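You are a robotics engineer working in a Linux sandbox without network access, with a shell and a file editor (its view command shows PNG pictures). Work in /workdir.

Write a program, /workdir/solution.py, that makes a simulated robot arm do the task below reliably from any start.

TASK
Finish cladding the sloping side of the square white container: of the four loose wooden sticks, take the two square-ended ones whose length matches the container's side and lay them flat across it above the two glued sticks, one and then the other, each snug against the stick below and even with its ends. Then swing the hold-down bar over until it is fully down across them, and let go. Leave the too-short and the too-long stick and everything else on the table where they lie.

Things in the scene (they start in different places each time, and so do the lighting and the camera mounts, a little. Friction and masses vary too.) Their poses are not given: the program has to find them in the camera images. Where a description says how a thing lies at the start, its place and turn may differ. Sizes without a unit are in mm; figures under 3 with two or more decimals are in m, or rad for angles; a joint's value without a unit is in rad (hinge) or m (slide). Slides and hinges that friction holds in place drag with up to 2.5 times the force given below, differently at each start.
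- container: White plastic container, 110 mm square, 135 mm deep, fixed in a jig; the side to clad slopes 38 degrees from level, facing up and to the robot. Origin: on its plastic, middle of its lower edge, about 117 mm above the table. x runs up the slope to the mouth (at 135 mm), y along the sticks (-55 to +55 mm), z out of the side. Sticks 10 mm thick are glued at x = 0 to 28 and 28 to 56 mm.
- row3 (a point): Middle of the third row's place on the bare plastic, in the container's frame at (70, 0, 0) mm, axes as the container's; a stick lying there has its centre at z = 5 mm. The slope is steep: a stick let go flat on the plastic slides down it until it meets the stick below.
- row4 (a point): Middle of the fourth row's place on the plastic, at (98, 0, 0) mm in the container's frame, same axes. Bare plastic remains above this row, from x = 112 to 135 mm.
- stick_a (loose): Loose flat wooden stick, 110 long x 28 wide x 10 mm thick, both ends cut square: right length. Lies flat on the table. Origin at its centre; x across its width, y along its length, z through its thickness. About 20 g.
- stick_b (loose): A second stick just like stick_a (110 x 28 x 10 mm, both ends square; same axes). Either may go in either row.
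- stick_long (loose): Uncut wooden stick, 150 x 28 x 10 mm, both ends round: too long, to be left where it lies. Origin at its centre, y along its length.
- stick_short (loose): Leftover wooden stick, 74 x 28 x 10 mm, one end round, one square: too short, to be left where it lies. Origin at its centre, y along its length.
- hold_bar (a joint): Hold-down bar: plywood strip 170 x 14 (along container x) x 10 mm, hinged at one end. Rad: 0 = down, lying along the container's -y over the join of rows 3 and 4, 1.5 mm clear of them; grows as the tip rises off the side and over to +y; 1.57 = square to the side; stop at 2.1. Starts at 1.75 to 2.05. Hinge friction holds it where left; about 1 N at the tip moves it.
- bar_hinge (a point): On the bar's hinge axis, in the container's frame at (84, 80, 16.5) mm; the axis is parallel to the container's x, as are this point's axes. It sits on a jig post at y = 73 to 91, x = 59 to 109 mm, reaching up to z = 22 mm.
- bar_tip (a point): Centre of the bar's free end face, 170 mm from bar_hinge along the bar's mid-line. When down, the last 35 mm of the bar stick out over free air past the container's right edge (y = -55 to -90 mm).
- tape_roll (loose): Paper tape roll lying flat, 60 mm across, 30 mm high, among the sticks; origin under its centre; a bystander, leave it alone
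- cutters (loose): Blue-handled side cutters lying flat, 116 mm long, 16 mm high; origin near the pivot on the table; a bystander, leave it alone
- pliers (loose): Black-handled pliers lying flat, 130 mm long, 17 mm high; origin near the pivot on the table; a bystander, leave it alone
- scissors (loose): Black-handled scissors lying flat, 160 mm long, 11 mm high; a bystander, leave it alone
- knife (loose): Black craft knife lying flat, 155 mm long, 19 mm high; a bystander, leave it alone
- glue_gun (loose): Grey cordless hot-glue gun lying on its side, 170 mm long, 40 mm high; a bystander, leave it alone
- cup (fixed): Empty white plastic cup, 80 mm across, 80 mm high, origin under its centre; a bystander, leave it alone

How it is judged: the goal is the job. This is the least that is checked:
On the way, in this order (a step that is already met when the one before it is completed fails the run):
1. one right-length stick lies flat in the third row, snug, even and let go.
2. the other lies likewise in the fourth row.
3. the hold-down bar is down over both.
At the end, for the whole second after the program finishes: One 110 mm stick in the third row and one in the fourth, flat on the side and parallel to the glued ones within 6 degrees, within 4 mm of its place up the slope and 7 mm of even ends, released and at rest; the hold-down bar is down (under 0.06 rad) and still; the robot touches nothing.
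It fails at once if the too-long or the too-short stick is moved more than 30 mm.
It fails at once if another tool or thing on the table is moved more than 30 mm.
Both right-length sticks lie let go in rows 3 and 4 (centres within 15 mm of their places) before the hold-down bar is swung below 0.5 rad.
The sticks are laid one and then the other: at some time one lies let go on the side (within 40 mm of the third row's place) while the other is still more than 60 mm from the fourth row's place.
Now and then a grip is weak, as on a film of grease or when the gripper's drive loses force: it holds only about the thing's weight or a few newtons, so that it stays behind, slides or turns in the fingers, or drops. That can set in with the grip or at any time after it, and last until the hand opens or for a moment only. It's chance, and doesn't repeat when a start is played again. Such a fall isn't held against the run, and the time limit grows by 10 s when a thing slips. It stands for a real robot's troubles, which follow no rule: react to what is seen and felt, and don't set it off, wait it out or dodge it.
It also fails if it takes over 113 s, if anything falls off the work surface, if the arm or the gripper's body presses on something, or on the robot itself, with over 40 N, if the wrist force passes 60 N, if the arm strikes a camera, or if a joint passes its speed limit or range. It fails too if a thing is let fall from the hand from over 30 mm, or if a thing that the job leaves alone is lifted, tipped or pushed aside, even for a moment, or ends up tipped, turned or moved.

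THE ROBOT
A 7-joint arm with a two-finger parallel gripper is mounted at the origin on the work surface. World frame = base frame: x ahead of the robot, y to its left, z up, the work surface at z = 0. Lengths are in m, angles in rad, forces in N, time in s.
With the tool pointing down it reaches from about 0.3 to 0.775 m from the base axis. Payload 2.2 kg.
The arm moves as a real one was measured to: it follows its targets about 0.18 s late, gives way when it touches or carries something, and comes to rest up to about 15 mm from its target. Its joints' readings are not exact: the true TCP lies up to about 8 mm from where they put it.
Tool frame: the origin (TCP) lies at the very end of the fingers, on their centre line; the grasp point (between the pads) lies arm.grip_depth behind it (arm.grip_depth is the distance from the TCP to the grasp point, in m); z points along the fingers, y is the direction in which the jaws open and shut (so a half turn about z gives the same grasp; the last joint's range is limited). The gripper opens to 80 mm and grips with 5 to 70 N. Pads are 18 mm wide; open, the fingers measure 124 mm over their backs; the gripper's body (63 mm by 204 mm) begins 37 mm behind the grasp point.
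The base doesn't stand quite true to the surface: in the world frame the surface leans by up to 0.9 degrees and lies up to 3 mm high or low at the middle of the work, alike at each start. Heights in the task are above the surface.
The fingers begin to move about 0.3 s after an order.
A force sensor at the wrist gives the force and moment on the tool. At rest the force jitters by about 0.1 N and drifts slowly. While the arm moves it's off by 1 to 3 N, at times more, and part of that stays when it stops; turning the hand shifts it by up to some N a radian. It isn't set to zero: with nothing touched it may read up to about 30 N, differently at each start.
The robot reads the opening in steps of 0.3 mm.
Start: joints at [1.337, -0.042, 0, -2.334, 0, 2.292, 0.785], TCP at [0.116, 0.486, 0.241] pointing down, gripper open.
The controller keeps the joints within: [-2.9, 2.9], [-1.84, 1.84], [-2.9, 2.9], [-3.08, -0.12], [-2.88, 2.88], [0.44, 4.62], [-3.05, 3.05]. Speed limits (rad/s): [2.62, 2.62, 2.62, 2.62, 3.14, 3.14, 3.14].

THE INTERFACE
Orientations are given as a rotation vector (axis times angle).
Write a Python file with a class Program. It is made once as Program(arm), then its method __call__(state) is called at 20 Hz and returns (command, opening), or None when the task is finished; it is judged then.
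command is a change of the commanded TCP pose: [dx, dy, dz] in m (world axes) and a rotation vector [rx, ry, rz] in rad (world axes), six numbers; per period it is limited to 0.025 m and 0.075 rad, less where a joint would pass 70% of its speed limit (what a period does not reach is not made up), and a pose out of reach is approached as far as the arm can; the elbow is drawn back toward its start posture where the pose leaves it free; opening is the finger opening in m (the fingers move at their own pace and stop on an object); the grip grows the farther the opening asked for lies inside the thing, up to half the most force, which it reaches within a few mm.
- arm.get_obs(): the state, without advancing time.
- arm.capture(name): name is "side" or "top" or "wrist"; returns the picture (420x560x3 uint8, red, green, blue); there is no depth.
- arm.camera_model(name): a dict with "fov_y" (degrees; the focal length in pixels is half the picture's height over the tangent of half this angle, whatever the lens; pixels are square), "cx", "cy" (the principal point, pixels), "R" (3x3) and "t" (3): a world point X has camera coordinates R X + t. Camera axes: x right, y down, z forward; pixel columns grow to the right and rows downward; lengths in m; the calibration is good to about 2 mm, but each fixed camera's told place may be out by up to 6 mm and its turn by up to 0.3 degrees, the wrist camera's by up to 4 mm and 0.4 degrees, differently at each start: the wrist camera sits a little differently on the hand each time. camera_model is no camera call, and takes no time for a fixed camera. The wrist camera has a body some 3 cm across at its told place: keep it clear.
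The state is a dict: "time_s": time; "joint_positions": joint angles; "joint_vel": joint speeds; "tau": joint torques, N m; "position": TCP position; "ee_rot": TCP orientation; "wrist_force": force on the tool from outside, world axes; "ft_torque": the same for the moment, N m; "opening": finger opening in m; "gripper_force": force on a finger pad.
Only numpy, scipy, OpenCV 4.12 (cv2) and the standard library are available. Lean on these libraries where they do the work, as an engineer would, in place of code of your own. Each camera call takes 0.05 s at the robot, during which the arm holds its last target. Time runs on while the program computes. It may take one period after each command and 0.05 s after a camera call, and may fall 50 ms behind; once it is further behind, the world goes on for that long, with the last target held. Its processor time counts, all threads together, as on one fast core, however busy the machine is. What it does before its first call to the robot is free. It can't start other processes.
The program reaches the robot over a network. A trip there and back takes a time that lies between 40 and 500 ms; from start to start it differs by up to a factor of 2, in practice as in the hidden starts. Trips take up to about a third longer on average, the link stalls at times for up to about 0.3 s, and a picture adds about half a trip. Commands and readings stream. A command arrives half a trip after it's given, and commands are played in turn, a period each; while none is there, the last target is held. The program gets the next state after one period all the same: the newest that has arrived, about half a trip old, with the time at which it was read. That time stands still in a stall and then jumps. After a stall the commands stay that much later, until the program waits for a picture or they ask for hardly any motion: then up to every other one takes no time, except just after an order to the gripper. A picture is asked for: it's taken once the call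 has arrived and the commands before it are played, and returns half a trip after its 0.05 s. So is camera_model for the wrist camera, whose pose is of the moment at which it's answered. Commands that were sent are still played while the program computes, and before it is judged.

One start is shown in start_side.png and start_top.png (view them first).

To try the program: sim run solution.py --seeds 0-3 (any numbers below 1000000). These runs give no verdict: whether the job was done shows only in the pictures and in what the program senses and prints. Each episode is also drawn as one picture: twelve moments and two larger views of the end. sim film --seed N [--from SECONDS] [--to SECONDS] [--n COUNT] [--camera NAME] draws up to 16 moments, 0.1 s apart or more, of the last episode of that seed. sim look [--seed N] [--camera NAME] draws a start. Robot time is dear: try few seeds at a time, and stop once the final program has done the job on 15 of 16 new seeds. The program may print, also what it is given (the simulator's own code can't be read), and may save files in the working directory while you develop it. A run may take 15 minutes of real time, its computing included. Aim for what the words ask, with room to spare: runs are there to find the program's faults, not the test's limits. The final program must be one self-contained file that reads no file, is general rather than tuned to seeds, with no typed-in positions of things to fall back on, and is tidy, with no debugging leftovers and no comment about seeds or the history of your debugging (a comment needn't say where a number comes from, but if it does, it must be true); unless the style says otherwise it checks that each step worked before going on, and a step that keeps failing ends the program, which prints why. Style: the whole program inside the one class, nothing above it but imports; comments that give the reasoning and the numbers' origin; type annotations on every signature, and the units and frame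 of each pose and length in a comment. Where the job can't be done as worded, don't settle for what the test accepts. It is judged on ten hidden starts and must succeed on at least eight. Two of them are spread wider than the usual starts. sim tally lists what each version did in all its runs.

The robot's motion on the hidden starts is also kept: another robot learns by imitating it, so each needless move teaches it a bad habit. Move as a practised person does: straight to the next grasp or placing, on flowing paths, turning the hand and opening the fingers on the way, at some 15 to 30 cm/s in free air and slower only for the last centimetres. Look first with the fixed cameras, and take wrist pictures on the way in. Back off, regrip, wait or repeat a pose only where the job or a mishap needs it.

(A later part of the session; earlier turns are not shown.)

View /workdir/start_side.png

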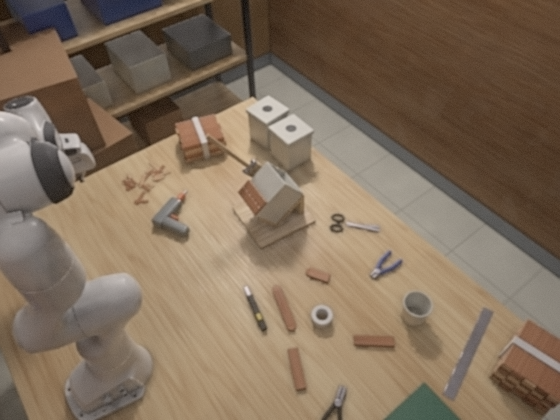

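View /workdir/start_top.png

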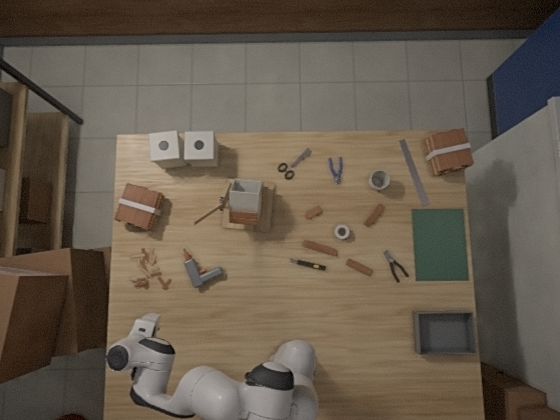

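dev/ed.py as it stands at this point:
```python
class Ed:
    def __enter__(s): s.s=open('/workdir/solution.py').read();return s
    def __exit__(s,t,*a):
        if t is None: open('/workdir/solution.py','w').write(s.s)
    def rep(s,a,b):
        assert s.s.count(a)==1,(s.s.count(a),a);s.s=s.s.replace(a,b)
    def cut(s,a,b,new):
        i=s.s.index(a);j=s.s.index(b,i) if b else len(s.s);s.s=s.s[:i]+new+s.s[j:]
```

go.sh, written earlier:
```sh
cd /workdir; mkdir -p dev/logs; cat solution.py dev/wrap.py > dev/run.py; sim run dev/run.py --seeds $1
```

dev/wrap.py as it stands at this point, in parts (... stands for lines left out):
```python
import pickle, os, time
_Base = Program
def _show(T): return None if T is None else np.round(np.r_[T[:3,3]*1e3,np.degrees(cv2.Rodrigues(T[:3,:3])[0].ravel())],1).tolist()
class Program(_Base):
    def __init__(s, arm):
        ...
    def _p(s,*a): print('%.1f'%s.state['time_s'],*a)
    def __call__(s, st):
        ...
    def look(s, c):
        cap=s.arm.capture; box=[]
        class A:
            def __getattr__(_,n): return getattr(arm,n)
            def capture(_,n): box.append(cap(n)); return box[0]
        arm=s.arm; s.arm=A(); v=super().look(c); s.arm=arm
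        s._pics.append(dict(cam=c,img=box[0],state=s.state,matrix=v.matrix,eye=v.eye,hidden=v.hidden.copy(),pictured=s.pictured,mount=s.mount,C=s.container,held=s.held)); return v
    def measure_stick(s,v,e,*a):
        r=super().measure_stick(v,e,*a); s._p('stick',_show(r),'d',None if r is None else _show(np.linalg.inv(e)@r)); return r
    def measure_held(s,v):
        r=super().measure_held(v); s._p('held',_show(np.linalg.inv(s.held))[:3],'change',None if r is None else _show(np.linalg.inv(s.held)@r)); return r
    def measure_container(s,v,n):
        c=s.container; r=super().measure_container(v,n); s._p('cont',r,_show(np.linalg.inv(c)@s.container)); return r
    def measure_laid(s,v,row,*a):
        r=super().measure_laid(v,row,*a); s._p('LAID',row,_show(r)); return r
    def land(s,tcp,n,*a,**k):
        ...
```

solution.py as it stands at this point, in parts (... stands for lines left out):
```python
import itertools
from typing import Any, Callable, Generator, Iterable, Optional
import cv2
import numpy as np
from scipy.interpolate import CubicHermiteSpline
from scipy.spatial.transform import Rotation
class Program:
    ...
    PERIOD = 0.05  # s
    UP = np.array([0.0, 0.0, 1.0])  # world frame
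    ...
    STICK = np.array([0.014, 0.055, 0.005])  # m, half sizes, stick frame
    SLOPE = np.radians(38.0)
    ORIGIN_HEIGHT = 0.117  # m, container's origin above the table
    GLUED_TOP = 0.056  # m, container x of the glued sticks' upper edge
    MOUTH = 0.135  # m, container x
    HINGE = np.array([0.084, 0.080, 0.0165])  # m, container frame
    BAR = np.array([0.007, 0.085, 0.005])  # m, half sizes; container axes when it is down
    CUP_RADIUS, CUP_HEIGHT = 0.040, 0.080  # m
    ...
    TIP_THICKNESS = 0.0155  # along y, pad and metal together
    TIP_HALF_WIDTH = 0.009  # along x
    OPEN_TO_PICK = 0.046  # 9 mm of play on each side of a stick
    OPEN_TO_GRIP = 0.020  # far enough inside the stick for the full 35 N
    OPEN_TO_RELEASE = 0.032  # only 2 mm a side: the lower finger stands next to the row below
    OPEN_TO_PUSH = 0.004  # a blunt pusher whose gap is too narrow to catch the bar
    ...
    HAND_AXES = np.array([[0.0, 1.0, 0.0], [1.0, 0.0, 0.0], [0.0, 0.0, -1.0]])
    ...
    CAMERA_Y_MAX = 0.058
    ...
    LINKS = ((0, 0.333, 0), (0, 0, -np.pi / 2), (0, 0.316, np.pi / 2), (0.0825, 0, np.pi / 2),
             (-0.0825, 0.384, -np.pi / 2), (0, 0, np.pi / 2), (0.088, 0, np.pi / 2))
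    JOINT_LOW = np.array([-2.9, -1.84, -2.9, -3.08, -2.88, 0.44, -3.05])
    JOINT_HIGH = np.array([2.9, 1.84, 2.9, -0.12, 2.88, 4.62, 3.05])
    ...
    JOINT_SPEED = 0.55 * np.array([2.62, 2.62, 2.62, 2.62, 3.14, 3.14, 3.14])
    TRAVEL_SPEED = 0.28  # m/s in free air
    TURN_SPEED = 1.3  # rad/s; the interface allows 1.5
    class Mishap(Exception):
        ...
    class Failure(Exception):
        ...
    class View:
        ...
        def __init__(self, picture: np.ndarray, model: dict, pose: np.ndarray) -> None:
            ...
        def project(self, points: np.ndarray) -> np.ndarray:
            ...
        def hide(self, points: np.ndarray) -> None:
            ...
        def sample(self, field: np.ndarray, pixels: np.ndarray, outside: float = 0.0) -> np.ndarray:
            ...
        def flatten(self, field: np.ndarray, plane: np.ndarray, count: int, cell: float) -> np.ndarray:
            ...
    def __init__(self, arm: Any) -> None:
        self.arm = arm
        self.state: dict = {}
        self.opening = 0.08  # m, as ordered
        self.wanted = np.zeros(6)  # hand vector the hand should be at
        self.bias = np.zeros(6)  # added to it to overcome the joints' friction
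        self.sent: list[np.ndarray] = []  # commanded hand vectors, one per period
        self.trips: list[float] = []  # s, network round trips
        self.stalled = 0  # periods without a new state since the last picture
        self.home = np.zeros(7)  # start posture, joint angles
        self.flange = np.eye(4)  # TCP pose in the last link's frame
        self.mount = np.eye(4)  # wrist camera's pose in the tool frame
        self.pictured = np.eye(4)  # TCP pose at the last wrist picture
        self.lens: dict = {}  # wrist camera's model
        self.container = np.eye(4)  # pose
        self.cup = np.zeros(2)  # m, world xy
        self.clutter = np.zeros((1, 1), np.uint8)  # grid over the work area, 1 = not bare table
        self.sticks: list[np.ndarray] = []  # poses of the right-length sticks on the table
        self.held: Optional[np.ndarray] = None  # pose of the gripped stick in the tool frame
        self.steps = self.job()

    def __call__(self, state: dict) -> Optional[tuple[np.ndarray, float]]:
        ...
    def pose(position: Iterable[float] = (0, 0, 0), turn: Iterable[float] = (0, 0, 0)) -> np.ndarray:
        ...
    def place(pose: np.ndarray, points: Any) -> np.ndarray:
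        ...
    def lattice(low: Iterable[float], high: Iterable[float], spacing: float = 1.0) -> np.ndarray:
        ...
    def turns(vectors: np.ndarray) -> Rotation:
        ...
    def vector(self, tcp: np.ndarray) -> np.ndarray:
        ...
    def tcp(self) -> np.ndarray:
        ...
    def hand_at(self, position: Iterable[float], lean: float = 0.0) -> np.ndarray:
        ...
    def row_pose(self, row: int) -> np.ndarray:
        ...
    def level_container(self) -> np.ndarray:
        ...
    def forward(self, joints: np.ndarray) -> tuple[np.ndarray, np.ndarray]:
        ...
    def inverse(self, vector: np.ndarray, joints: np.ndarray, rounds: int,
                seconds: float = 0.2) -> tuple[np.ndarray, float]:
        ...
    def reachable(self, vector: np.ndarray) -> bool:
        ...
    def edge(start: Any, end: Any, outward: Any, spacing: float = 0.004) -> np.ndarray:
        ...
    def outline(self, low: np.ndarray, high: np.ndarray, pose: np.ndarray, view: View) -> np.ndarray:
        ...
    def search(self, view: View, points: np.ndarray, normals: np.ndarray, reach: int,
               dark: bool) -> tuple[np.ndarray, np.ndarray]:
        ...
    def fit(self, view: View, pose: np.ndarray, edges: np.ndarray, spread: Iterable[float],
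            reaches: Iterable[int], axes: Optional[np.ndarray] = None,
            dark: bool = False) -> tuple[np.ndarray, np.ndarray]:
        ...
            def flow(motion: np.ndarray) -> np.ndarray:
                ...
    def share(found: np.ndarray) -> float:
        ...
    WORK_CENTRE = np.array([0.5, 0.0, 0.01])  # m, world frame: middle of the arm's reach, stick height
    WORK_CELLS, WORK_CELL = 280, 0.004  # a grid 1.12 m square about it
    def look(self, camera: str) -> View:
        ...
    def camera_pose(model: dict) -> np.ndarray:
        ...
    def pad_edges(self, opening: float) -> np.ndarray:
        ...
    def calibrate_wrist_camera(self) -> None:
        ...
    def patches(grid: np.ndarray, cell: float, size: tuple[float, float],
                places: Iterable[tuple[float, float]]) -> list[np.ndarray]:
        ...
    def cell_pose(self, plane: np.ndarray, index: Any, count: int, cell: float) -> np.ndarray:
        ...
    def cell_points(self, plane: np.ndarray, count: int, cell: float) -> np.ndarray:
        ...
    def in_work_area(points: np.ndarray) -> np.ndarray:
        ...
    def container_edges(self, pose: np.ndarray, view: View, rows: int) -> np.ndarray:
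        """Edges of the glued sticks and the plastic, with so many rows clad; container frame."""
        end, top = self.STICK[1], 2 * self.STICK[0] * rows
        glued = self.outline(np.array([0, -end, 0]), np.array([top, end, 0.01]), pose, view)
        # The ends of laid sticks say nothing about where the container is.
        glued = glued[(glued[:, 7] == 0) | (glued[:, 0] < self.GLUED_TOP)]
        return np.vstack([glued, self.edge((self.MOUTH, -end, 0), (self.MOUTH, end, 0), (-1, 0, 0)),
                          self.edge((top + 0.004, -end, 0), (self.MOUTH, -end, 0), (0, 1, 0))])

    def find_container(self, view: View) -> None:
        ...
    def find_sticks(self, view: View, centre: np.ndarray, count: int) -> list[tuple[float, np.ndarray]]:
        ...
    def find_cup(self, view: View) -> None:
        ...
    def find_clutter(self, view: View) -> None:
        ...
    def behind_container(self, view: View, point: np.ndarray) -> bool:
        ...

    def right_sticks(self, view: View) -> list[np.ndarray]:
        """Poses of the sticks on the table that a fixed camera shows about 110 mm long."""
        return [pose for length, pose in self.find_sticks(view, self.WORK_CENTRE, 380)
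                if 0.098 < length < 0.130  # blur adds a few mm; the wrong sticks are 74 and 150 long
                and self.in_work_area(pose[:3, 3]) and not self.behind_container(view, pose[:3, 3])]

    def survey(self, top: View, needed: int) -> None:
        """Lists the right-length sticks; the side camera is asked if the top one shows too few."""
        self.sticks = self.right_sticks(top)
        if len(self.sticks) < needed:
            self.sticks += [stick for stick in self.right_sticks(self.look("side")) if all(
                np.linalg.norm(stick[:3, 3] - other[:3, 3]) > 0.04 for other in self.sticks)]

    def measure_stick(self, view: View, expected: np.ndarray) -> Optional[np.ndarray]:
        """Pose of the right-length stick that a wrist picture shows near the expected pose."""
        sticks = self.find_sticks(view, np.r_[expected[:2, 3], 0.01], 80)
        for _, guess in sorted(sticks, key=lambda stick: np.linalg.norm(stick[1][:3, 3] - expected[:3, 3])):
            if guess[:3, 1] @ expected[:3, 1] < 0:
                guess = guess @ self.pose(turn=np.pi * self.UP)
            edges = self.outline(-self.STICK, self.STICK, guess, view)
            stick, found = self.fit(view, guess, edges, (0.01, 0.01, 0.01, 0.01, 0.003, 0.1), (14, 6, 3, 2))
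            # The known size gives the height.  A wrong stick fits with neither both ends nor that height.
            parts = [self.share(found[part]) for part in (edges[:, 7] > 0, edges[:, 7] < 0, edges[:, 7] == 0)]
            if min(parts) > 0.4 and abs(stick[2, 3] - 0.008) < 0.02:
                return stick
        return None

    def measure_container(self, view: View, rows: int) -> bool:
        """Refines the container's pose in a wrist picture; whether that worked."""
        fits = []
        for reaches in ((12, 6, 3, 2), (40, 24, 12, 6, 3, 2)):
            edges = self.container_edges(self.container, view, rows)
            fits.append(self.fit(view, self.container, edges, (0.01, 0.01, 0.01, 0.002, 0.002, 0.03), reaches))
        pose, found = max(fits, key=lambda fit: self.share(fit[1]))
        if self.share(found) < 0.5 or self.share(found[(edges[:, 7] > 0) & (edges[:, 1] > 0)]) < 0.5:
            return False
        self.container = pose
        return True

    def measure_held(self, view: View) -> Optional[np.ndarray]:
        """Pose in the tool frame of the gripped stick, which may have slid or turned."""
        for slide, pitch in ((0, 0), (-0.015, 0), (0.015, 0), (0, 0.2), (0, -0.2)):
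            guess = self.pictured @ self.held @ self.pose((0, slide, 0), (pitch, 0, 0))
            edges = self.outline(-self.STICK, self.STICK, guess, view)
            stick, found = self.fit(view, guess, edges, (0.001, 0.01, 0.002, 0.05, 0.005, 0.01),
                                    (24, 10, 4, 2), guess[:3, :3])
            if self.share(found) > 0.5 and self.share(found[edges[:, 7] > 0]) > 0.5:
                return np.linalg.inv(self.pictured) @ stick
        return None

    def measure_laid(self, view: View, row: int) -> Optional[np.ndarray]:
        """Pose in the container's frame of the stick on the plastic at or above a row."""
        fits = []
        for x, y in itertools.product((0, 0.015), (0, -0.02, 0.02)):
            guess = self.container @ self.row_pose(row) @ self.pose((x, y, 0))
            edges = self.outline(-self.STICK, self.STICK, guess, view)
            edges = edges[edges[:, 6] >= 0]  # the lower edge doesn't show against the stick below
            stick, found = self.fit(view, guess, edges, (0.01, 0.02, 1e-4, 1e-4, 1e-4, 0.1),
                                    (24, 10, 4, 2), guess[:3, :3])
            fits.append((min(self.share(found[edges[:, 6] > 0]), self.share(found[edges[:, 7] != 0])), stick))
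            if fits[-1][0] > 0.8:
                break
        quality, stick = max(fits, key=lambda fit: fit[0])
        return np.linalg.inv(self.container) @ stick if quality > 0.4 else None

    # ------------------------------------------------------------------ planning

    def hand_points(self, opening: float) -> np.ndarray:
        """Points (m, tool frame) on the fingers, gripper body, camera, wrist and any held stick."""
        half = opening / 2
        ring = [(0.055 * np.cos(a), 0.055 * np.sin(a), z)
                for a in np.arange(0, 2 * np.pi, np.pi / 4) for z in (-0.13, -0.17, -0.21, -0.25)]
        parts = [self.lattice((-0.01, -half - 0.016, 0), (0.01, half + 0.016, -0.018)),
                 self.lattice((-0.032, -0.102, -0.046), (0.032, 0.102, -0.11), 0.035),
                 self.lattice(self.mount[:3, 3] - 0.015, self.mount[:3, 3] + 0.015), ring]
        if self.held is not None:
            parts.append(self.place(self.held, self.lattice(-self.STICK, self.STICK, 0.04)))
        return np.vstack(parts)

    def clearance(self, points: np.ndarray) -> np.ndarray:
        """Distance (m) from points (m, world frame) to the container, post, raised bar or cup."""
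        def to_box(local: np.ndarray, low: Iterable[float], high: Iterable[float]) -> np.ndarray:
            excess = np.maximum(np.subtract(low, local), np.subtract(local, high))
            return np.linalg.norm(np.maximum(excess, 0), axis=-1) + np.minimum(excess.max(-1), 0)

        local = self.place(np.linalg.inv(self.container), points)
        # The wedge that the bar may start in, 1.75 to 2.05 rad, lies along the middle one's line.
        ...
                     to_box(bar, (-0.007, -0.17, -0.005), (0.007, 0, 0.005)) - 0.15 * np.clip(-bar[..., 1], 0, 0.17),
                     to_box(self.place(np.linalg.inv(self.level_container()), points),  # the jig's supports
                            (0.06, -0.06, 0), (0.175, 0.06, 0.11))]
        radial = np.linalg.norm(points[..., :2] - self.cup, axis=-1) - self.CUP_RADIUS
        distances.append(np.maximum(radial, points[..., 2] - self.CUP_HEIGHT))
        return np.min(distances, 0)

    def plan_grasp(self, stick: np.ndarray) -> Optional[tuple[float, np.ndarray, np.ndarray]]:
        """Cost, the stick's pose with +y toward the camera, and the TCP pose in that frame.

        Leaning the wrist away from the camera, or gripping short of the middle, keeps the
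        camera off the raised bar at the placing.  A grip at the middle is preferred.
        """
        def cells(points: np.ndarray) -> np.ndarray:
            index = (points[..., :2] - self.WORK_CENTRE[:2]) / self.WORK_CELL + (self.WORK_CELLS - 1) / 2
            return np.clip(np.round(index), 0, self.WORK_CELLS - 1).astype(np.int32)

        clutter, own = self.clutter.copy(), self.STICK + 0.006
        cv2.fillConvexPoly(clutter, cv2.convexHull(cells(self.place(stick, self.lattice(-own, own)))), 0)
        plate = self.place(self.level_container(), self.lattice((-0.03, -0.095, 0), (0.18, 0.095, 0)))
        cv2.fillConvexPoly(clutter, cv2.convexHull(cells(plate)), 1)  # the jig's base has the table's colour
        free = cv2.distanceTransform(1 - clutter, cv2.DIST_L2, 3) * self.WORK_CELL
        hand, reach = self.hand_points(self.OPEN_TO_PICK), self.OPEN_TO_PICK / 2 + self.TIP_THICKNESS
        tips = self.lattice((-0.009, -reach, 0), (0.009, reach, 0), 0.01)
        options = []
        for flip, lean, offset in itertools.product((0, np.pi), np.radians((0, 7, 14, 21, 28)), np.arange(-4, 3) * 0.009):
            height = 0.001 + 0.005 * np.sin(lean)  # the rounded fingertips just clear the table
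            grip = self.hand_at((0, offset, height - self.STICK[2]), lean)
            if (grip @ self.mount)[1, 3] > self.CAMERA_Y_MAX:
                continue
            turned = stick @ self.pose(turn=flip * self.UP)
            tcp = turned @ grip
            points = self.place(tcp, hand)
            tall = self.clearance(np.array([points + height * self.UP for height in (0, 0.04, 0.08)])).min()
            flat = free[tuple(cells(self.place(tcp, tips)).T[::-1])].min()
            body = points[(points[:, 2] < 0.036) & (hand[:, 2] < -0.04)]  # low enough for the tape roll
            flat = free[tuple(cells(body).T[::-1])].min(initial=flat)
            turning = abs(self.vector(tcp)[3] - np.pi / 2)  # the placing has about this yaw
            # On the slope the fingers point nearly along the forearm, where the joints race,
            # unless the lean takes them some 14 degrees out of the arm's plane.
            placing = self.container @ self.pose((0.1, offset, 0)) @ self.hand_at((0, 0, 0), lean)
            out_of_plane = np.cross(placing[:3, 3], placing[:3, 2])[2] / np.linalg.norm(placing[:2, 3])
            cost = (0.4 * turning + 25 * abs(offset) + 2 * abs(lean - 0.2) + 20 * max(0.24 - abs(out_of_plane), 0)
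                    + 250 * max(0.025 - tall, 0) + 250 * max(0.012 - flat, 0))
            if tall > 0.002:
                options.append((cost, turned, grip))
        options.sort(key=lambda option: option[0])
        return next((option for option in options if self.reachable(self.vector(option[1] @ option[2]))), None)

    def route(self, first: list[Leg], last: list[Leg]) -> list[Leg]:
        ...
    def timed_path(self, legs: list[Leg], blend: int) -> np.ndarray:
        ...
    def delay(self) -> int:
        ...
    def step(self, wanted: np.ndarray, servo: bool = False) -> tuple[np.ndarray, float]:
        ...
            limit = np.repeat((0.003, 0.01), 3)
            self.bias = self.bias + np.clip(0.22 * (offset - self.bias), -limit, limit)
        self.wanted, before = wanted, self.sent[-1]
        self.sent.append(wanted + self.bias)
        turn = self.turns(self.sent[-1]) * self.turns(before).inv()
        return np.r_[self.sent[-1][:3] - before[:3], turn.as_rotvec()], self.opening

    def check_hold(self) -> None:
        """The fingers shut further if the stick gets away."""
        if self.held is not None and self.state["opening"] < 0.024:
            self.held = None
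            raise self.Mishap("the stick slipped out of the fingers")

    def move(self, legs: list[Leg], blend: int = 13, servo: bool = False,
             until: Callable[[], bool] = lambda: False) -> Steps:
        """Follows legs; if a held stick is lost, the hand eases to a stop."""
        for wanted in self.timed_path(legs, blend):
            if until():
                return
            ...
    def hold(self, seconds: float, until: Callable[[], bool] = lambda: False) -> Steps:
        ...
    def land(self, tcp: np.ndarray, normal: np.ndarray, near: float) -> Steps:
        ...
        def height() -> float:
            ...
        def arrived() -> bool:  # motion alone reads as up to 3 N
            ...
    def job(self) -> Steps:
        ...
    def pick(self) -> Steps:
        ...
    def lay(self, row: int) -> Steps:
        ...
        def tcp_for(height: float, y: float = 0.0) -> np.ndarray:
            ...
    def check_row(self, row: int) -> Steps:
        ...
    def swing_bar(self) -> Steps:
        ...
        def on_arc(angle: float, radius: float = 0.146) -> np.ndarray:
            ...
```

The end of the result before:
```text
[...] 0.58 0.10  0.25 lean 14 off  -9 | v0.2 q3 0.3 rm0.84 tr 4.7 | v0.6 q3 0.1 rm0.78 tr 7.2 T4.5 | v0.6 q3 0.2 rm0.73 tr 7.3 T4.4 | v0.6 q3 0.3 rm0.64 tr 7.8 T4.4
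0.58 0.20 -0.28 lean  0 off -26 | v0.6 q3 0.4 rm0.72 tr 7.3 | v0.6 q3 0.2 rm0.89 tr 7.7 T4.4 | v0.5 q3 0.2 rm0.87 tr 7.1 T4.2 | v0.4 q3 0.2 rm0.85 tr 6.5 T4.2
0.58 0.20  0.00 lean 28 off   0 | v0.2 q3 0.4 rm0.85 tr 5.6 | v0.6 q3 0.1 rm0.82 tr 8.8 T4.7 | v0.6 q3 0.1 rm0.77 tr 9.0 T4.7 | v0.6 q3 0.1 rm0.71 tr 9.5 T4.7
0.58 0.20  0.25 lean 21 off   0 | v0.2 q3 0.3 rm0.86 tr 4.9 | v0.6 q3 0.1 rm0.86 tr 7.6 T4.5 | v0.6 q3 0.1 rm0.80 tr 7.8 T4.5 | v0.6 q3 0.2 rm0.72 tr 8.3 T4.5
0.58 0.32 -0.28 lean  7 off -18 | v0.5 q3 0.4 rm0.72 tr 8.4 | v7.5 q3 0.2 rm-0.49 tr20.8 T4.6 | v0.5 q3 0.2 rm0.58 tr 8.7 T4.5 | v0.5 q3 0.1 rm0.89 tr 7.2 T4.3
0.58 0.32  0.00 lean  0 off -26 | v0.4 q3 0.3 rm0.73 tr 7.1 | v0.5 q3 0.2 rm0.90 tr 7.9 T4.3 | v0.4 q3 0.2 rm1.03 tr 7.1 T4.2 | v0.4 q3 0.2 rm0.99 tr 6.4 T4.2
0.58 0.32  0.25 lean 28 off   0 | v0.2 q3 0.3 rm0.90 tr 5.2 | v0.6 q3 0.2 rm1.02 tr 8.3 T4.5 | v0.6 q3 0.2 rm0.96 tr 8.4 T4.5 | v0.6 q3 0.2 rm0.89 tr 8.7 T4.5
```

```bash
cd /workdir; python3 - <<'E'
import sys;sys.path.insert(0,'dev')
from ed import Ed
with Ed() as e:
    e.rep("np.radians((0, 7, 14, 21, 28))","np.radians((0, 8, 16, 22, 28))")
    e.rep("        glued = self.outline(np.array([0, -end, 0]), np.array([top, end, 0.01]), pose, view)",
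          "        # Only the sticks' top faces are reliably red, and their edges are bevelled.\n        glued = self.outline(np.array([0, -end, 0.008]), np.array([top - 0.0006, end, 0.01]), pose, view)")
    e.cut("    def measure_stick(","    def measure_held(",'''    def measure_stick(self, view: View, expected: np.ndarray) -> Optional[np.ndarray]:
        """Pose of the right-length stick that a wrist picture shows nearest an expected pose."""
        sticks = self.find_sticks(view, np.r_[expected[:2, 3], 0.01], 90)
        guesses = sorted((pose for _, pose in sticks), key=lambda pose: np.linalg.norm((pose - expected)[:3, 3]))
        for guess, pitch in itertools.product(guesses, (0.005, 0.2)):  # a dropped one may lie aslant
            if guess[:3, 1] @ expected[:3, 1] < 0:
                guess = guess @ self.pose(turn=np.pi * self.UP)
            edges = self.outline(-self.STICK, self.STICK, guess, view)
            stick, found = self.fit(view, guess, edges, (0.01, 0.01, 0.01, pitch, 0.003, 0.1),
                                    (14, 6, 3, 2), guess[:3, :3])
            # The known size gives the height.  A wrong stick fits neither both ends nor that height.
            parts = [self.share(found[part]) for part in (edges[:, 7] > 0, edges[:, 7] < 0, edges[:, 7] == 0)]
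            if min(parts) > 0.5 and -0.012 < stick[2, 3] < (0.02 if pitch < 0.1 else 0.035):
                return stick
        return None

    def measure_container(self, view: View, rows: int) -> Optional[np.ndarray]:
        """Pose of the container, with so many rows clad, in a wrist picture."""
        edges = self.container_edges(self.container, view, rows)
        fits = [self.fit(view, self.container, edges, (0.01, 0.01, 0.01, 0.002, 0.002, 0.03), reaches)
                for reaches in ((12, 6, 3, 2), (40, 24, 12, 6, 3, 2))]
        pose, found = max(fits, key=lambda fit: self.share(fit[1]))
        near_ends = found[(edges[:, 7] > 0) & (edges[:, 1] > 0)]
        return pose if min(self.share(found), self.share(near_ends)) > 0.5 else None

''')
    e.cut("    def measure_laid(","    # ------------------------------------------------------------------ planning",'''    def measure_laid(self, view: View, row: int) -> Optional[np.ndarray]:
        """Pose in the container's frame of the stick that lies in or near a row."""
        container = self.measure_container(view, row - 1)
        if container is None:
            container = self.container
        fits = []
        for x, y, yaw in itertools.product((0, 0.015, -0.012), (0, -0.02, 0.02), (0, 0.25, -0.25)):
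            guess = container @ self.row_pose(row) @ self.pose((x, y, 0), yaw * self.UP)
            edges = self.outline(self.STICK * (-1, -1, 0.6), self.STICK, guess, view)
            edges = edges[edges[:, 6] >= 0]  # the lower edge doesn't show against the stick below
            stick, found = self.fit(view, guess, edges, (0.01, 0.02, 1e-4, 1e-4, 1e-4, 0.1),
                                    (16, 8, 4, 2), guess[:3, :3])
            stick = np.linalg.inv(container) @ stick
            if stick[0, 3] > self.row_pose(row)[0, 3] - 0.022:  # else it's the row below
                ends = max(self.share(found[edges[:, 7] * side > 0]) for side in (-1, 1))
                fits.append((min(self.share(found[edges[:, 6] > 0]), ends), stick))
                if fits[-1][0] > 0.8:
                    break
        quality, stick = max(fits, key=lambda fit: fit[0], default=(0, None))
        return stick if quality > 0.5 else None

    def bar_shows(self, view: View) -> bool:
        """Whether a wrist picture shows the pale bar all across the join of rows 3 and 4."""
        def redness(x: float, z: float) -> np.ndarray:
            line = self.place(self.container, self.lattice((x, -0.048, z), (x, 0.02, z), 0.004))
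            return view.sample(view.redness, view.project(line)[None], np.nan)[0]

        x, top = self.HINGE[0], self.HINGE[2] + self.BAR[2]
        return any(np.mean(np.minimum(redness(x + shift - 0.02, 0.01), redness(x + shift + 0.02, 0.01))
                           - redness(x + shift, top) > 0.05) > 0.7 for shift in (0, -0.004, 0.004))

''')
    e.cut("    def check_hold(","    def move(",'''    def check_hold(self) -> None:
        """Raises if a gripped stick got away: the fingers then shut further."""
        if self.held is not None and self.state["opening"] < 0.024:
            self.lost, self.held = self.tcp() @ self.held, None
            raise self.Mishap("the stick slipped out of the fingers")

''')
    e.rep("        self.steps = self.job()","        self.source = np.eye(4)  # pose in which that stick lay on the table\n        self.lost: Optional[np.ndarray] = None  # pose of a stick when its slip was noticed\n        self.fresh = False  # whether the state is newer than the one before\n        self.steps = self.job()")
    e.cut("    def hold(",None,'''    def hold(self, seconds: float, until: Callable[[], bool] = lambda: False, servo: bool = False) -> Steps:
        """Keeps the target for a time; returns whether the condition came true before that."""
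        for _ in range(round(seconds / self.PERIOD)):
            if until():
                return True
            self.check_hold()
            if servo:
                yield self.step(self.wanted, True)
            else:
                self.sent.append(self.sent[-1])
                yield np.zeros(6), self.opening
        return False

    def glance(self) -> Steps:
        """Returns a wrist picture taken at the end of a move, once the arm has nearly caught up."""
        yield from self.hold(0.1)
        view = self.look("wrist")
        self.check_hold()
        return view

    def land(self, tcp: np.ndarray, normal: np.ndarray, near: float) -> Steps:
        """Comes down along a surface's normal (world frame) onto a TCP pose.

        Ends within `near` (m) of it or at a touch; returns the height (m) left above it.
        """
        here, goal, rise = self.vector(self.tcp()), self.vector(tcp), np.r_[normal, 0, 0, 0]
        self.wanted, self.bias = here, self.sent[-1] - here
        unloaded = self.state["wrist_force"]

        def height() -> float:
            return float((self.state["position"] - goal[:3]) @ normal)

        def touching() -> bool:  # motion alone reads as up to 3 N
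            return (self.state["wrist_force"] - unloaded) @ normal > 5.0

        # Sideways errors are taken out in the first half, well above the neighbours.
        legs = [(goal + max(0.5 * height(), 0.012) * rise, 0.15), (goal + 0.012 * rise, 0.10), (goal, 0.04)]
        yield from self.move(legs, 7, True, lambda: touching() and height() < 0.03)
        yield from self.hold(2.0, lambda: height() < near or touching(), True)
        return height()

    def rise(self, normal: np.ndarray, height: float) -> Steps:
        """Leaves a surface by a height (m) along its normal (world frame)."""
        yield from self.move([(self.wanted + np.r_[height * normal, 0, 0, 0], 0.15)], 7)

    # ------------------------------------------------------------------ the job

    def job(self) -> Steps:
        """Look, clad both rows, close the bar."""
        self.home = self.state["joint_positions"]
        self.flange = np.linalg.inv(self.forward(self.home)[0]) @ self.tcp()
        self.wanted = self.vector(self.tcp())
        self.sent = [self.wanted]
        self.calibrate_wrist_camera()
        top = self.look("top")
        self.find_container(top)
        self.find_cup(top)
        self.find_clutter(top)
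        self.sticks = self.right_sticks(top)
        for row in (3, 4):
            yield from self.clad(row)
        yield from self.close_bar()

    def clad(self, row: int) -> Steps:
        """Gets a stick into a row, starting over after a mishap."""
        for _ in range(5):
            self.lost = None
            try:
                yield from self.pick()
                yield from self.lay(row)
                yield from self.even_up(row)
                return
            except self.Mishap as reason:
                print(f"Row {row}: {reason}")
            try:
                if self.held is not None:
                    yield from self.put_back()
                elif self.lost is not None and self.clearance(self.lost[:3, 3] - np.outer((0, 0.05, 0.1), self.UP)).min() < 0.02:
                    yield from self.even_up(row)  # it fell on the container, perhaps into the row
                    return
            except self.Mishap as reason:
                print(f"Row {row}: {reason}")
            if self.lost is not None:
                self.locate_lost()
        raise self.Failure(f"five tries did not get a stick into row {row}")

    def note_sticks(self, sticks: list[np.ndarray]) -> None:
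        """Adds those of some stick poses that are not listed yet."""
        for stick in sticks:
            if all(np.linalg.norm((stick - other)[:2, 3]) > 0.03 for other in self.sticks):
                self.sticks.append(stick)

    def locate_lost(self) -> None:
        """Lists a stick that slipped: where it lay if it stayed behind, else where it's seen."""
        if np.linalg.norm((self.lost - self.source)[:3, 3]) < 0.06:
            self.note_sticks([self.source])
            return
        known = len(self.sticks)
        for camera in ("side", "top"):
            if len(self.sticks) == known:
                self.note_sticks(self.right_sticks(self.look(camera)))

    def choose_grasp(self) -> Steps:
        """Takes the handiest stick off the list, looking again if need be; returns its grasp."""
        for camera in (None, "top", "side", "aside", "side"):
            if camera == "aside":  # the arm may hide it: stand high and to the left
                aside = self.pose((0, 0.35, 0.35)) @ self.pose((0.25, 0, 0)) @ self.hand_at((0, 0, 0))
                yield from self.move(self.route([], [(self.vector(aside), self.TRAVEL_SPEED)]))
                camera = "top"
            if camera:
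                self.note_sticks(self.right_sticks(self.look(camera)))
            plans = [(*plan, k) for k, plan in enumerate(map(self.plan_grasp, self.sticks)) if plan]
            if plans:
                _, stick, grip, index = min(plans, key=lambda plan: plan[0])
                del self.sticks[index]
                return stick, grip
        raise self.Failure("no right-length stick is in sight with room for the hand")

    def pick(self) -> Steps:
        """Goes to a right-length stick, measures it from above and grips it."""
        expected, grip = yield from self.choose_grasp()
        # From 80 mm up the wrist camera sees the whole stick.
        above, higher = (self.vector(expected @ self.pose((0, -0.004, z)) @ grip) for z in (0.08, 0.11))
        legs = [(above, 0.2)]
        if np.linalg.norm((self.wanted - above)[:2]) > 0.06:
            legs = [(higher, self.TRAVEL_SPEED)] + legs
        self.opening = self.OPEN_TO_PICK
        yield from self.move(self.route([], legs))
        stick = self.measure_stick((yield from self.glance()), expected)
        if stick is None:
            raise self.Mishap("the wrist camera shows no right-length stick here")
        shift = np.linalg.inv(expected) @ stick
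        if np.linalg.norm(shift[:2, 3]) > 0.025 or abs(shift[1, 0]) > 0.25:  # beyond the cameras' errors
            self.sticks.append(self.pose((*stick[:2, 3], self.STICK[2]), np.arctan2(stick[1, 0], stick[0, 0]) * self.UP))
            raise self.Mishap("the stick has moved, so its grasp is planned anew")
        self.source = stick
        if (yield from self.land(stick @ grip, self.UP, 0.0055)) > 0.007:
            self.sticks.append(expected)
            yield from self.rise(self.UP, 0.06)
            raise self.Mishap("the fingers met something above the table")
        self.opening = self.OPEN_TO_GRIP  # the last millimetres go by before the fingers respond
        yield from self.hold(0.4, servo=True)
        yield from self.hold(1.4, lambda: self.state["opening"] < 0.031 and self.state["gripper_force"] > 15)
        if not 0.024 < self.state["opening"] < 0.031 or self.state["gripper_force"] <= 15:
            self.opening = self.OPEN_TO_PICK
            self.sticks.append(expected)
            yield from self.hold(1.5, lambda: self.state["opening"] > 0.035)
            yield from self.rise(self.UP, 0.06)
            raise self.Mishap("the fingers got no firm hold")
        # The jaws centre and square the stick; along it and in height it stays where it was.
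        local = self.place(np.linalg.inv(stick), self.state["position"])
        self.held = np.linalg.inv(self.pose(np.r_[0, local[1:]] - grip[:3, 3]) @ grip)
        cv2.fillConvexPoly(self.clutter, self.footprint(expected, self.STICK + 0.004), 0)

    def let_go(self) -> Steps:
        """Opens the fingers just enough and waits until they do."""
        self.held, self.opening = None, self.OPEN_TO_RELEASE
        if not (yield from self.hold(2.0, lambda: self.state["opening"] > 0.0285)):
            raise self.Failure("the fingers don't open")

    def put_back(self) -> Steps:
        """Returns a badly held stick to its place on the table, which levels it."""
        tcp = self.source @ np.linalg.inv(self.held)
        above = self.vector(self.pose(0.07 * self.UP) @ tcp)
        away = self.wanted + np.r_[0.03 * self.container[:3, 2], 0, 0, 0]
        yield from self.move(self.route([(away, 0.15)], [(above + (0, 0, 0.05, 0, 0, 0), self.TRAVEL_SPEED), (above, 0.15)]))
        yield from self.glance()
        yield from self.land(tcp, self.UP, 0.003)
        yield from self.let_go()
        self.note_sticks([self.source])
        yield from self.rise(self.UP, 0.06)

    def lay(self, row: int) -> Steps:
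        """Carries the stick to the side, sets it down above its row and lets it slide home."""
        # The lower finger, once opened, stays 4 mm above the row below.
        gap = (self.OPEN_TO_RELEASE / 2 - self.STICK[0]) + self.TIP_THICKNESS + 0.004

        def tcp_for(x: float, y: float, z: float) -> np.ndarray:  # m, stick's offset from the row
            return self.container @ self.row_pose(row) @ self.pose((x, y, z)) @ np.linalg.inv(self.held)

        lifted = self.wanted + (0, 0, 0.06, 0, 0, 0)
        over = [(self.vector(tcp_for(gap, -0.03, 0.07)), self.TRAVEL_SPEED), (self.vector(tcp_for(gap, -0.003, 0.052)), 0.18)]
        yield from self.move(self.route([(lifted, 0.2)], over), 11)
        view = yield from self.glance()
        held = self.measure_held(view)
        if held is None:
            raise self.Mishap("the stick sits askew in the fingers")
        planned, self.held = self.held, held
        if (np.linalg.inv(held) @ self.mount)[1, 3] > self.CAMERA_Y_MAX + 0.008 or abs((np.linalg.inv(planned) @ held)[2, 1]) > 0.25:
            raise self.Mishap("the stick has slid or turned too far in the fingers")
        view.hide(self.place(self.pictured @ held, self.lattice(-self.STICK - 0.001, self.STICK + 0.001)))
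        container = self.measure_container(view, row - 1)
        if container is None:
            raise self.Mishap("the wrist camera doesn't show the container where it should be")
        self.container, normal = container, container[:3, 2]
        if (yield from self.land(tcp_for(gap, 0, -0.0005), normal, 0.003)) > 0.006:
            yield from self.rise(normal, 0.015)  # the lower finger stands on the row below
            yield from self.land(tcp_for(gap + 0.005, 0, -0.0005), normal, 0.003)
        yield from self.let_go()

    def even_up(self, row: int) -> Steps:
        """Checks how the stick lies in a row and, if need be, slides it home under a fingertip."""
        goal, normal = self.row_pose(row), self.container[:3, 2]
        for tries_left in (3, 2, 1, 0):
            local = self.place(np.linalg.inv(self.container), self.wanted[:3])
            if local[2] < 0.04:
                yield from self.rise(normal, 0.075 - local[2])
            else:  # the stick was dropped on the way in
                self.opening = self.OPEN_TO_RELEASE
                lookout = self.container @ goal @ self.hand_at((0.02, -0.005, 0.07), 0.3)
                yield from self.move(self.route([], [(self.vector(lookout), self.TRAVEL_SPEED)]))
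            stick = self.measure_laid((yield from self.glance()), row)
            if stick is None:
                raise self.Mishap("no stick lies in the row")
            error = stick[:3, 3] - goal[:3, 3]
            if abs(error[0]) < 0.0028 and abs(error[1]) < 0.0045 and abs(stick[1, 0]) < 0.06:
                return
            if not tries_left:
                break
            print(f"Row {row}: the stick is {1000 * error[0]:.0f} mm up the slope and {1000 * error[1]:.0f} mm across")
            # The rubber tips grip the wood better than the wood grips the plastic.  They press
            # 6 mm above the stick's middle line so as to miss the row below.
            self.opening = 0.002
            tcp = self.container @ self.hand_at(stick[:3, 3] + (0.006, -0.01 - max(error[1], 0), self.STICK[2] - 0.004), 0.3)
            yield from self.land(tcp, normal, 0.001)
            slide = self.container[:3, :3] @ (-error[0] - 0.001, -error[1], 0)
            yield from self.move([(self.wanted + np.r_[slide, 0, 0, 0], 0.03)], 5, True)
            yield from self.hold(0.8, servo=True)
            self.opening = self.OPEN_TO_RELEASE
        raise self.Failure(f"the stick can't be evened up in row {row}")

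    def close_bar(self) -> Steps:
        """Sets the shut fingers behind the bar's tip and pushes it round to its stop."""
        def on_arc(angle: float, radius: float, tilt: float) -> np.ndarray:
            # Hand vector, tilted toward upright, whose fingertips' leading edge is on the bar's back.
            edge = self.place(self.pose(self.HINGE, (-angle, 0, 0)), (0, -radius, self.BAR[2]))
            tcp = self.pose(edge + (0, self.TIP_HALF_WIDTH, self.BAR[0] * np.tan(tilt)), (0, tilt, 0))
            return self.vector(self.container @ tcp @ self.hand_at((0, 0, 0)))

        def gap() -> float:  # m, from the fingertips' end face to the upper edge of the bar when down
            return float((self.place(self.container, self.HINGE + self.BAR * (1, 0, 1)) - self.state["position"]) @ self.tcp()[:3, 2])

        def pressing() -> bool:  # the hinge's friction gives up to 3 N
            load = self.state["wrist_force"] @ normal
            if gap() > 0.08 or not unloaded:
                unloaded.append(load)
                return False
            return load - np.median(unloaded[-20:]) > (5.0 if gap() < 0.005 else 12.0)

        # The fingers push 24 mm short of the tip and pass 35 mm beyond it.  The bar leans at
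        # most 2.1 rad.  A nearly upright hand keeps the wrist bent; far out it needs more reach.
        push, clear, behind, normal = 0.146, 0.205, 2.2, self.container[:3, 2]
        tilt = next((tilt for tilt in (0.5, 0.3) if self.reachable(on_arc(behind, clear, tilt))), 0.1)
        first = (self.wanted + on_arc(1.35, clear, tilt)) / 2
        first[:3] = self.place(self.container, (self.HINGE[0] + 0.01, -0.005, 0.15))
        lead_in = [first]
        self.opening = self.OPEN_TO_PUSH
        for _ in range(3):
            unloaded: list[float] = []
            legs = [(via, self.TRAVEL_SPEED) for via in lead_in + [on_arc(a, clear, tilt) for a in (1.35, 1.75, behind)]]
            legs += [(on_arc(angle, push, tilt), 0.2) for angle in np.linspace(behind, 0.3, 13)]
            legs += [(on_arc(0.06, push, tilt), 0.12), (on_arc(-0.05, push, tilt), 0.04), (on_arc(-0.2, push, tilt), 0.015)]
            yield from self.move(legs, 9, until=pressing)
            down = (yield from self.hold(0.6, pressing)) and gap() < 0.005
            yield from self.rise(normal, 0.065 - (self.wanted[:3] - self.state["position"]) @ normal)
            if self.bar_shows((yield from self.glance())) and down:
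                return
            print("The bar is not down")
            lead_in = [on_arc(angle, clear, tilt) for angle in (0.4, 0.9)]
        raise self.Failure("the bar doesn't go down")
''')
    e.cut("    def survey(","    def measure_stick(","")
    e.cut("        def cells(points","        free = cv2",'''        clutter = self.clutter.copy()
        cv2.fillConvexPoly(clutter, self.footprint(stick, self.STICK + 0.006), 0)
        plate = self.level_container() @ self.pose((0.075, 0, 0))  # the jig's base has the table's colour
        cv2.fillConvexPoly(clutter, self.footprint(plate, np.array([0.105, 0.095, 0])), 1)
''')
    e.s=e.s.replace("tuple(cells(","tuple(self.cells(")
    e.rep("    def plan_grasp(",'''    def cells(self, points: np.ndarray) -> np.ndarray:
        """(Column, row) in the clutter grid of points (m, world frame)."""
        index = (points[..., :2] - self.WORK_CENTRE[:2]) / self.WORK_CELL + (self.WORK_CELLS - 1) / 2
        return np.clip(np.round(index), 0, self.WORK_CELLS - 1).astype(np.int32)

    def footprint(self, pose: np.ndarray, half_sizes: np.ndarray) -> np.ndarray:
        """Outline in the clutter grid of a box (m) centred on a pose."""
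        return cv2.convexHull(self.cells(self.place(pose, self.lattice(-half_sizes, half_sizes))))

    def plan_grasp(''')
s=open('dev/wrap.py').read()
s=s.replace("s._p('cont',r,_show(np.linalg.inv(c)@s.container))","s._p('cont',None if r is None else _show(np.linalg.inv(c)@r))")
s+='''    def bar_shows(s,v):
        r=super().bar_shows(v); s._p('bar',r); return r
    def choose_grasp(s):
        r=yield from super().choose_grasp(); s._p('GRASP at',_show(r[0]),'off %.0f lean %.0f'%(r[1][1,3]*1e3,np.degrees(np.arcsin(r[1][1,2]))),'yaw %.0f'%np.degrees(s.vector(r[0]@r[1])[3]),'C',_show(s.level_container())); return r
'''
open('dev/wrap.py','w').write(s)
E
bash dev/go.sh 1-4
```

```text
seed 1: ran (38.78 s, 0.61 s of it while the program computed)
  peaks (forces smoothed over 0.04 s; joint_speed as a share of its limit): {'wrist_N': 9.53, 'joint_speed': 0.57}
  printed:
    0.5 GRASP at [492.0, -31.8, 5.0, 0.0, -0.0, 73.8] off 0 lean 28 yaw 164 C [545.2, 294.7, 0.0, 0.0, 0.0, 11.3]
    4.2 stick None d None
    Row 3: the wrist camera shows no right-length stick here
    4.2 GRASP at [521.5, -363.5, 5.0, 0.0, -0.0, 29.3] off -18 lean 28 yaw 119 C [545.2, 294.7, 0.0, 0.0, 0.0, 11.3]
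    6.7 stick [530.5, -380.9, 10.6, -0.0, -0.0, 29.5] d [-0.7, -19.7, 5.6, -0.0, -0.0, 0.2]
    7.8 land 1.1s err(tool) [4.2, -1.0, -2.1, 0.3, 0.7, -0.0] h 3.8 F 0.3
    12.3 held [0.0, -19.2, 0.8] change [0.2, 1.2, -3.4, -0.8, -0.0, -0.8]
    12.3 cont [5.7, -12.7, -5.2, 0.8, -0.0, 1.0]
    13.5 land 1.2s err(tool) [0.9, -2.6, -2.6, -0.2, -0.2, 0.8] h 2.7 F 7.3
    15.1 cont None
    15.1 LAID 3 [69.8, 0.3, 5.0, -0.0, 0.0, 0.2]
    15.3 GRASP at [491.5, -31.6, 5.0, 0.0, -0.0, 74.0] off 0 lean 22 yaw 164 C [555.2, 283.8, 0.0, 0.0, 0.0, 12.6]
    17.8 stick None d None
    Row 4: the wrist camera shows no right-length stick here
    21.2 GRASP at [492.0, -31.8, 5.0, 0.0, -0.0, 74.0] off 0 lean 22 yaw 164 C [555.2, 283.8, 0.0, 0.0, 0.0, 12.6]
    24.3 stick [504.1, -44.7, 7.5, 0.0, 0.0, 74.1] d [-9.1, -15.2, 2.5, 0.0, -0.0, 0.1]
    25.6 land 1.3s err(tool) [3.6, 2.3, -3.7, -0.1, 0.5, 0.1] h 4.8 F -1.4
    29.1 held [0.0, -1.9, 0.4] change [-0.0, 0.6, -4.9, -1.1, -0.0, -0.6]
    29.1 cont [1.8, 0.8, 2.7, -0.1, -0.0, -0.1]
    30.1 land 1.0s err(tool) [1.6, -2.7, -1.6, 0.2, -0.1, 1.8] h 2.1 F 0.3
    31.7 cont [0.2, 0.1, 0.8, -0.0, -0.0, -0.0]
    31.7 LAID 4 [96.1, 2.6, 5.0, -0.0, 0.0, 0.2]
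    37.4 bar True
    log 1799222299862 trip 0.14
seed 2: ran (69.37 s, 0.58 s of it while the program computed)
  peaks (forces smoothed over 0.04 s; joint_speed as a share of its limit): {'wrist_N': 31.75, 'joint_speed': 0.71}
  printed:
    0.7 GRASP at [545.3, -332.7, 5.0, 0.0, 0.0, -23.2] off -27 lean 0 yaw 67 C [481.3, 246.1, 0.0, 0.0, 0.0, -11.7]
    5.6 stick [542.4, -336.4, 9.5, 0.0, -0.0, -23.5] d [-1.2, -4.6, 4.5, 0.0, 0.0, -0.3]
    6.9 land 1.2s err(tool) [0.6, -0.6, -4.8, 0.2, -0.1, -0.2] h 4.8 F 0.4
    11.1 held [0.0, -27.5, -3.2] change [-1.0, 1.8, -0.7, -0.7, -0.0, 0.3]
    11.1 cont [-5.7, 1.9, 4.2, -0.1, -0.0, -0.1]
    12.2 land 1.1s err(tool) [-1.1, -1.0, -2.4, 0.6, -0.4, -0.0] h 2.4 F 34.7
    14.0 cont [-0.3, 0.3, 1.7, 0.1, -0.0, 0.1]
    14.0 LAID 3 [70.5, -22.4, 5.0, -0.0, 0.0, 10.3]
    Row 3: the stick is 0 mm up the slope and -22 mm across
    15.4 land 1.4s err(tool) [4.0, 0.2, -17.3, -0.2, -1.8, -0.4] h 17.7 F 5.2
    18.4 cont [-2.4, -2.1, 0.0, 0.2, -0.0, 0.2]
    18.4 LAID 3 [69.8, 21.5, 5.0, -0.0, -0.0, -0.4]
    Row 3: the stick is -0 mm up the slope and 22 mm across
    20.6 land 2.2s err(tool) [2.0, -1.1, -6.1, 0.2, 0.3, -0.1] h 6.5 F 5.2
    23.7 cont [-3.0, -2.4, 1.2, 0.2, -0.0, 0.2]
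    23.7 LAID 3 [69.6, 2.4, 5.0, -0.0, -0.0, -0.4]
    23.7 GRASP at [649.9, -316.4, 5.0, -0.0, 0.0, -56.7] off -36 lean 8 yaw 33 C [474.7, 249.4, 0.0, 0.0, 0.0, -11.8]
    27.7 stick [646.9, -319.8, 12.1, 0.0, -0.0, -57.2] d [1.3, -4.4, 7.1, 0.0, 0.0, -0.5]
    29.6 land 1.9s err(tool) [1.2, 0.5, -4.9, 0.1, -0.0, -0.0] h 5.0 F -0.1
    34.3 held [0.0, -35.9, -3.5] change [-1.3, 0.8, -1.7, -0.8, -0.0, 0.7]
    34.3 cont [-1.6, 0.1, 0.6, 0.0, 0.0, 0.0]
    35.6 land 1.3s err(tool) [-0.7, -0.5, -3.0, -0.1, -0.5, -0.3] h 2.9 F -0.4
    37.5 cont [1.8, -0.1, -0.6, 0.1, -0.0, 0.1]
    37.5 LAID 4 None
    Row 4: no stick lies in the row
    40.6 GRASP at [361.2, 218.5, 5.0, -0.0, -0.0, -124.1] off -27 lean 8 yaw -34 C [473.1, 249.8, 0.0, 0.0, 0.0, -11.8]
    43.6 stick [359.6, 223.0, 6.2, 0.0, -0.0, -124.5] d [-2.8, -3.9, 1.2, 0.0, 0.0, -0.4]
    45.0 land 1.4s err(tool) [-1.6, -0.1, -4.6, -0.6, -0.4, -0.1] h 4.4 F -0.6
    Row 4: the stick slipped out of the fingers
    46.9 GRASP at [359.6, 223.0, 6.2, 0.0, -0.0, -124.5] off -36 lean 0 yaw -34 C [473.1, 249.8, 0.0, 0.0, 0.0, -11.8]
    48.4 stick [364.1, 236.2, 7.2, 0.0, -0.0, -125.1] d [-13.4, -3.8, 1.0, -0.0, 0.0, -0.6]
    49.7 land 1.4s err(tool) [-0.4, -0.7, -4.4, -0.3, -0.1, -0.2] h 4.4 F -0.4
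    53.8 held [0.0, -36.0, -1.8] change [0.4, -2.6, -4.6, 1.2, -0.0, -1.7]
    53.8 cont [2.0, 0.3, 0.8, 0.0, -0.0, -0.0]
    55.0 land 1.1s err(tool) [1.0, -1.4, -2.0, 0.4, -0.2, -1.1] h 2.0 F 1.1
    56.8 cont [-0.1, 0.5, -1.0, 0.1, -0.0, 0.1]
    56.8 LAID 4 [97.2, 18.0, 5.0, 0.0, -0.0, -0.5]
    Row 4: the stick is -1 mm up the slope and 18 mm across
    58.2 land 1.5s err(tool) [1.3, -1.4, -5.4, -0.1, -1.3, -0.3] h 5.5 F 11.6
    61.1 cont [-2.6, -2.0, -1.6, 0.1, -0.0, 0.1]
    61.1 LAID 4 [97.6, 1.9, 5.0, 0.0, 0.0, -0.3]
    68.0 bar True
    log 1799222340742 trip 0.18
seed 3: ran (39.12 s, 0.25 s of it while the program computed)
  peaks (forces smoothed over 0.04 s; joint_speed as a share of its limit): {'wrist_N': 14.02, 'joint_speed': 0.68}
  printed:
    0.7 GRASP at [374.5, -267.4, 5.0, 0.0, -0.0, 89.4] off 0 lean 22 yaw 179 C [528.8, 96.5, 0.0, 0.0, 0.0, 2.2]
    5.1 stick [378.3, -264.7, 5.7, -0.0, -0.0, 89.0] d [2.7, -3.8, 0.7, -0.0, -0.0, -0.4]
    6.5 land 1.4s err(tool) [2.6, 1.0, -4.5, -0.1, 0.3, -0.9] h 5.1 F -0.0
    10.2 held [0.0, -0.6, -3.8] change [-0.6, -1.4, -2.7, -1.6, -0.0, 0.1]
    10.2 cont [2.1, 3.7, 1.5, 0.0, -0.0, 0.0]
    11.4 land 1.2s err(tool) [-0.9, -3.0, -2.6, 0.5, -0.9, 0.2] h 2.1 F 0.0
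    13.2 cont [-0.8, -0.6, -2.1, -0.0, -0.0, -0.0]
    13.2 LAID 3 [69.2, 5.8, 5.0, -0.0, -0.0, 0.1]
    Row 3: the stick is -1 mm up the slope and 6 mm across
    14.6 land 1.4s err(tool) [2.4, -2.3, -4.5, 0.6, 0.7, 0.3] h 5.0 F 10.6
    17.2 cont [-1.1, -0.8, -1.2, 0.1, -0.0, 0.1]
    17.2 LAID 3 [69.1, 1.4, 5.0, -0.0, -0.0, 0.1]
    17.2 GRASP at [425.3, -91.5, 5.0, 0.0, -0.0, 75.3] off 0 lean 22 yaw 165 C [529.3, 100.2, 0.0, 0.0, 0.0, 2.2]
    19.7 stick [430.0, -88.4, 7.3, -0.0, -0.0, 74.7] d [4.1, -3.8, 2.3, -0.0, 0.0, -0.6]
    21.1 land 1.4s err(tool) [2.7, 0.4, -4.5, 0.3, 0.5, -0.0] h 5.2 F -0.5
    24.5 held [0.0, -1.9, -0.3] change [-0.8, -0.0, -3.0, -0.7, -0.0, -0.4]
    24.5 cont [0.3, -0.5, -0.5, -0.1, -0.0, -0.2]
    25.6 land 1.1s err(tool) [0.7, -2.4, -2.0, 0.4, 0.2, 0.3] h 2.1 F 1.7
    27.4 cont [-0.3, 0.1, -0.8, 0.0, 0.0, 0.0]
    27.4 LAID 4 [97.3, 6.7, 5.0, -0.0, 0.0, 0.4]
    Row 4: the stick is -1 mm up the slope and 7 mm across
    28.9 land 1.4s err(tool) [2.8, -0.5, -5.6, 0.3, 0.6, 0.3] h 6.2 F 7.6
    31.4 cont [-0.8, 0.1, 0.1, 0.1, -0.0, 0.1]
    31.4 LAID 4 [97.4, 3.3, 5.0, -0.0, -0.0, 0.3]
    37.7 bar True
    log 1799222299364 trip 0.20
seed 4: ran (53.81 s, 0.36 s of it while the program computed)
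  peaks (forces smoothed over 0.04 s; joint_speed as a share of its limit): {'wrist_N': 20.6, 'joint_speed': 0.65}
  printed:
    0.9 GRASP at [564.5, -422.4, 5.0, -0.0, -0.0, -147.8] off 0 lean 28 yaw -58 C [564.4, 117.6, 0.0, 0.0, 0.0, -12.6]
    6.3 stick [577.1, -421.3, 15.0, 1.8, -5.5, -145.4] d [-11.2, 5.8, 10.0, 4.3, 0.1, 2.3]
    7.5 land 1.2s err(tool) [-0.5, 1.1, -6.3, 0.1, -1.1, 0.2] h 5.1 F -0.5
    12.1 held [0.0, 2.6, -1.8] change [-0.7, -3.4, -4.5, -4.0, -0.0, -0.1]
    12.1 cont [7.2, 1.5, 1.0, 0.4, -0.0, 0.5]
    13.3 land 1.2s err(tool) [0.1, -2.2, -2.5, 0.3, 0.1, 0.8] h 2.2 F -0.3
    15.3 cont [-1.5, 2.3, -3.0, -0.2, 0.0, -0.3]
    15.3 LAID 3 [68.9, 6.0, 5.0, 0.0, -0.0, -0.0]
    Row 3: the stick is -1 mm up the slope and 6 mm across
    17.4 land 2.1s err(tool) [-5.9, -0.1, -7.0, 0.1, -1.1, -1.2] h 4.9 F 5.0
    20.1 cont [-2.1, 3.5, -0.3, -0.1, 0.0, -0.1]
    20.1 LAID 3 [68.8, -9.4, 5.0, -0.0, -0.0, -0.1]
    Row 3: the stick is -1 mm up the slope and -9 mm across
    22.4 land 2.3s err(tool) [1.9, -0.0, -4.7, -0.0, -0.0, 0.1] h 5.1 F 5.1
    25.1 cont [-1.0, 4.7, -2.3, -0.0, -0.0, -0.1]
    25.1 LAID 3 [68.7, -3.8, 5.0, -0.0, -0.0, -0.2]
    25.1 GRASP at [578.2, -134.6, 5.0, -0.0, 0.0, 52.0] off -9 lean 28 yaw 142 C [569.7, 117.9, 0.0, 0.0, 0.0, -12.0]
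    28.2 stick [587.9, -140.1, 12.7, -0.0, 0.0, 51.2] d [1.7, -11.0, 7.7, 0.0, 0.0, -0.8]
    30.0 land 1.8s err(tool) [2.0, -0.1, -5.2, 0.0, 0.2, 0.0] h 5.5 F 0.8
    33.8 held [0.0, -9.8, -4.0] change [-0.6, -0.2, -2.4, 1.9, 0.0, -0.3]
    33.8 cont [-2.2, -2.5, -0.2, -0.2, -0.0, -0.3]
    35.1 land 1.2s err(tool) [0.6, -2.0, -2.9, 0.2, 0.2, 0.1] h 2.8 F 3.3
    37.1 cont [0.2, 2.2, -5.2, 0.1, -0.0, 0.1]
    37.1 LAID 4 [97.4, 5.6, 5.0, 0.0, -0.0, 0.2]
    Row 4: the stick is -1 mm up the slope and 6 mm across
    40.0 land 2.8s err(tool) [1.7, 1.3, -4.7, -0.4, -0.8, -0.2] h 5.0 F 5.3
    42.6 cont [-0.2, 2.5, -5.1, 0.1, -0.0, 0.1]
    42.6 LAID 4 [97.5, 6.0, 5.0, -0.0, -0.0, 0.1]
    Row 4: the stick is -1 mm up the slope and 6 mm across
    44.9 land 2.2s err(tool) [0.9, 0.8, -4.9, -0.2, -0.4, 0.1] h 4.9 F 5.7
    47.5 cont [-0.3, 2.3, -2.1, 0.1, -0.0, 0.1]
    47.5 LAID 4 [97.5, 6.0, 5.0, -0.0, -0.0, 0.1]
    Row 4: the stick is -1 mm up the slope and 6 mm across
    49.7 land 2.2s err(tool) [1.1, 1.0, -4.8, -0.2, -0.3, 0.1] h 4.9 F 5.6
    52.3 cont [0.4, 2.3, -3.8, 0.1, -0.0, 0.1]
    52.3 LAID 4 [97.5, 5.9, 5.0, -0.0, -0.0, 0.1]
    Stopped: the stick can't be evened up in row 4
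    log 1799222310262 trip 0.29
seed 1 drawn, picture: /workdir/pics/film_8_1.png
seed 2 drawn, picture: /workdir/pics/film_8_2.png
seed 3 drawn, picture: /workdir/pics/film_8_3.png
seed 4 drawn, picture: /workdir/pics/film_8_4.png
4 run
```

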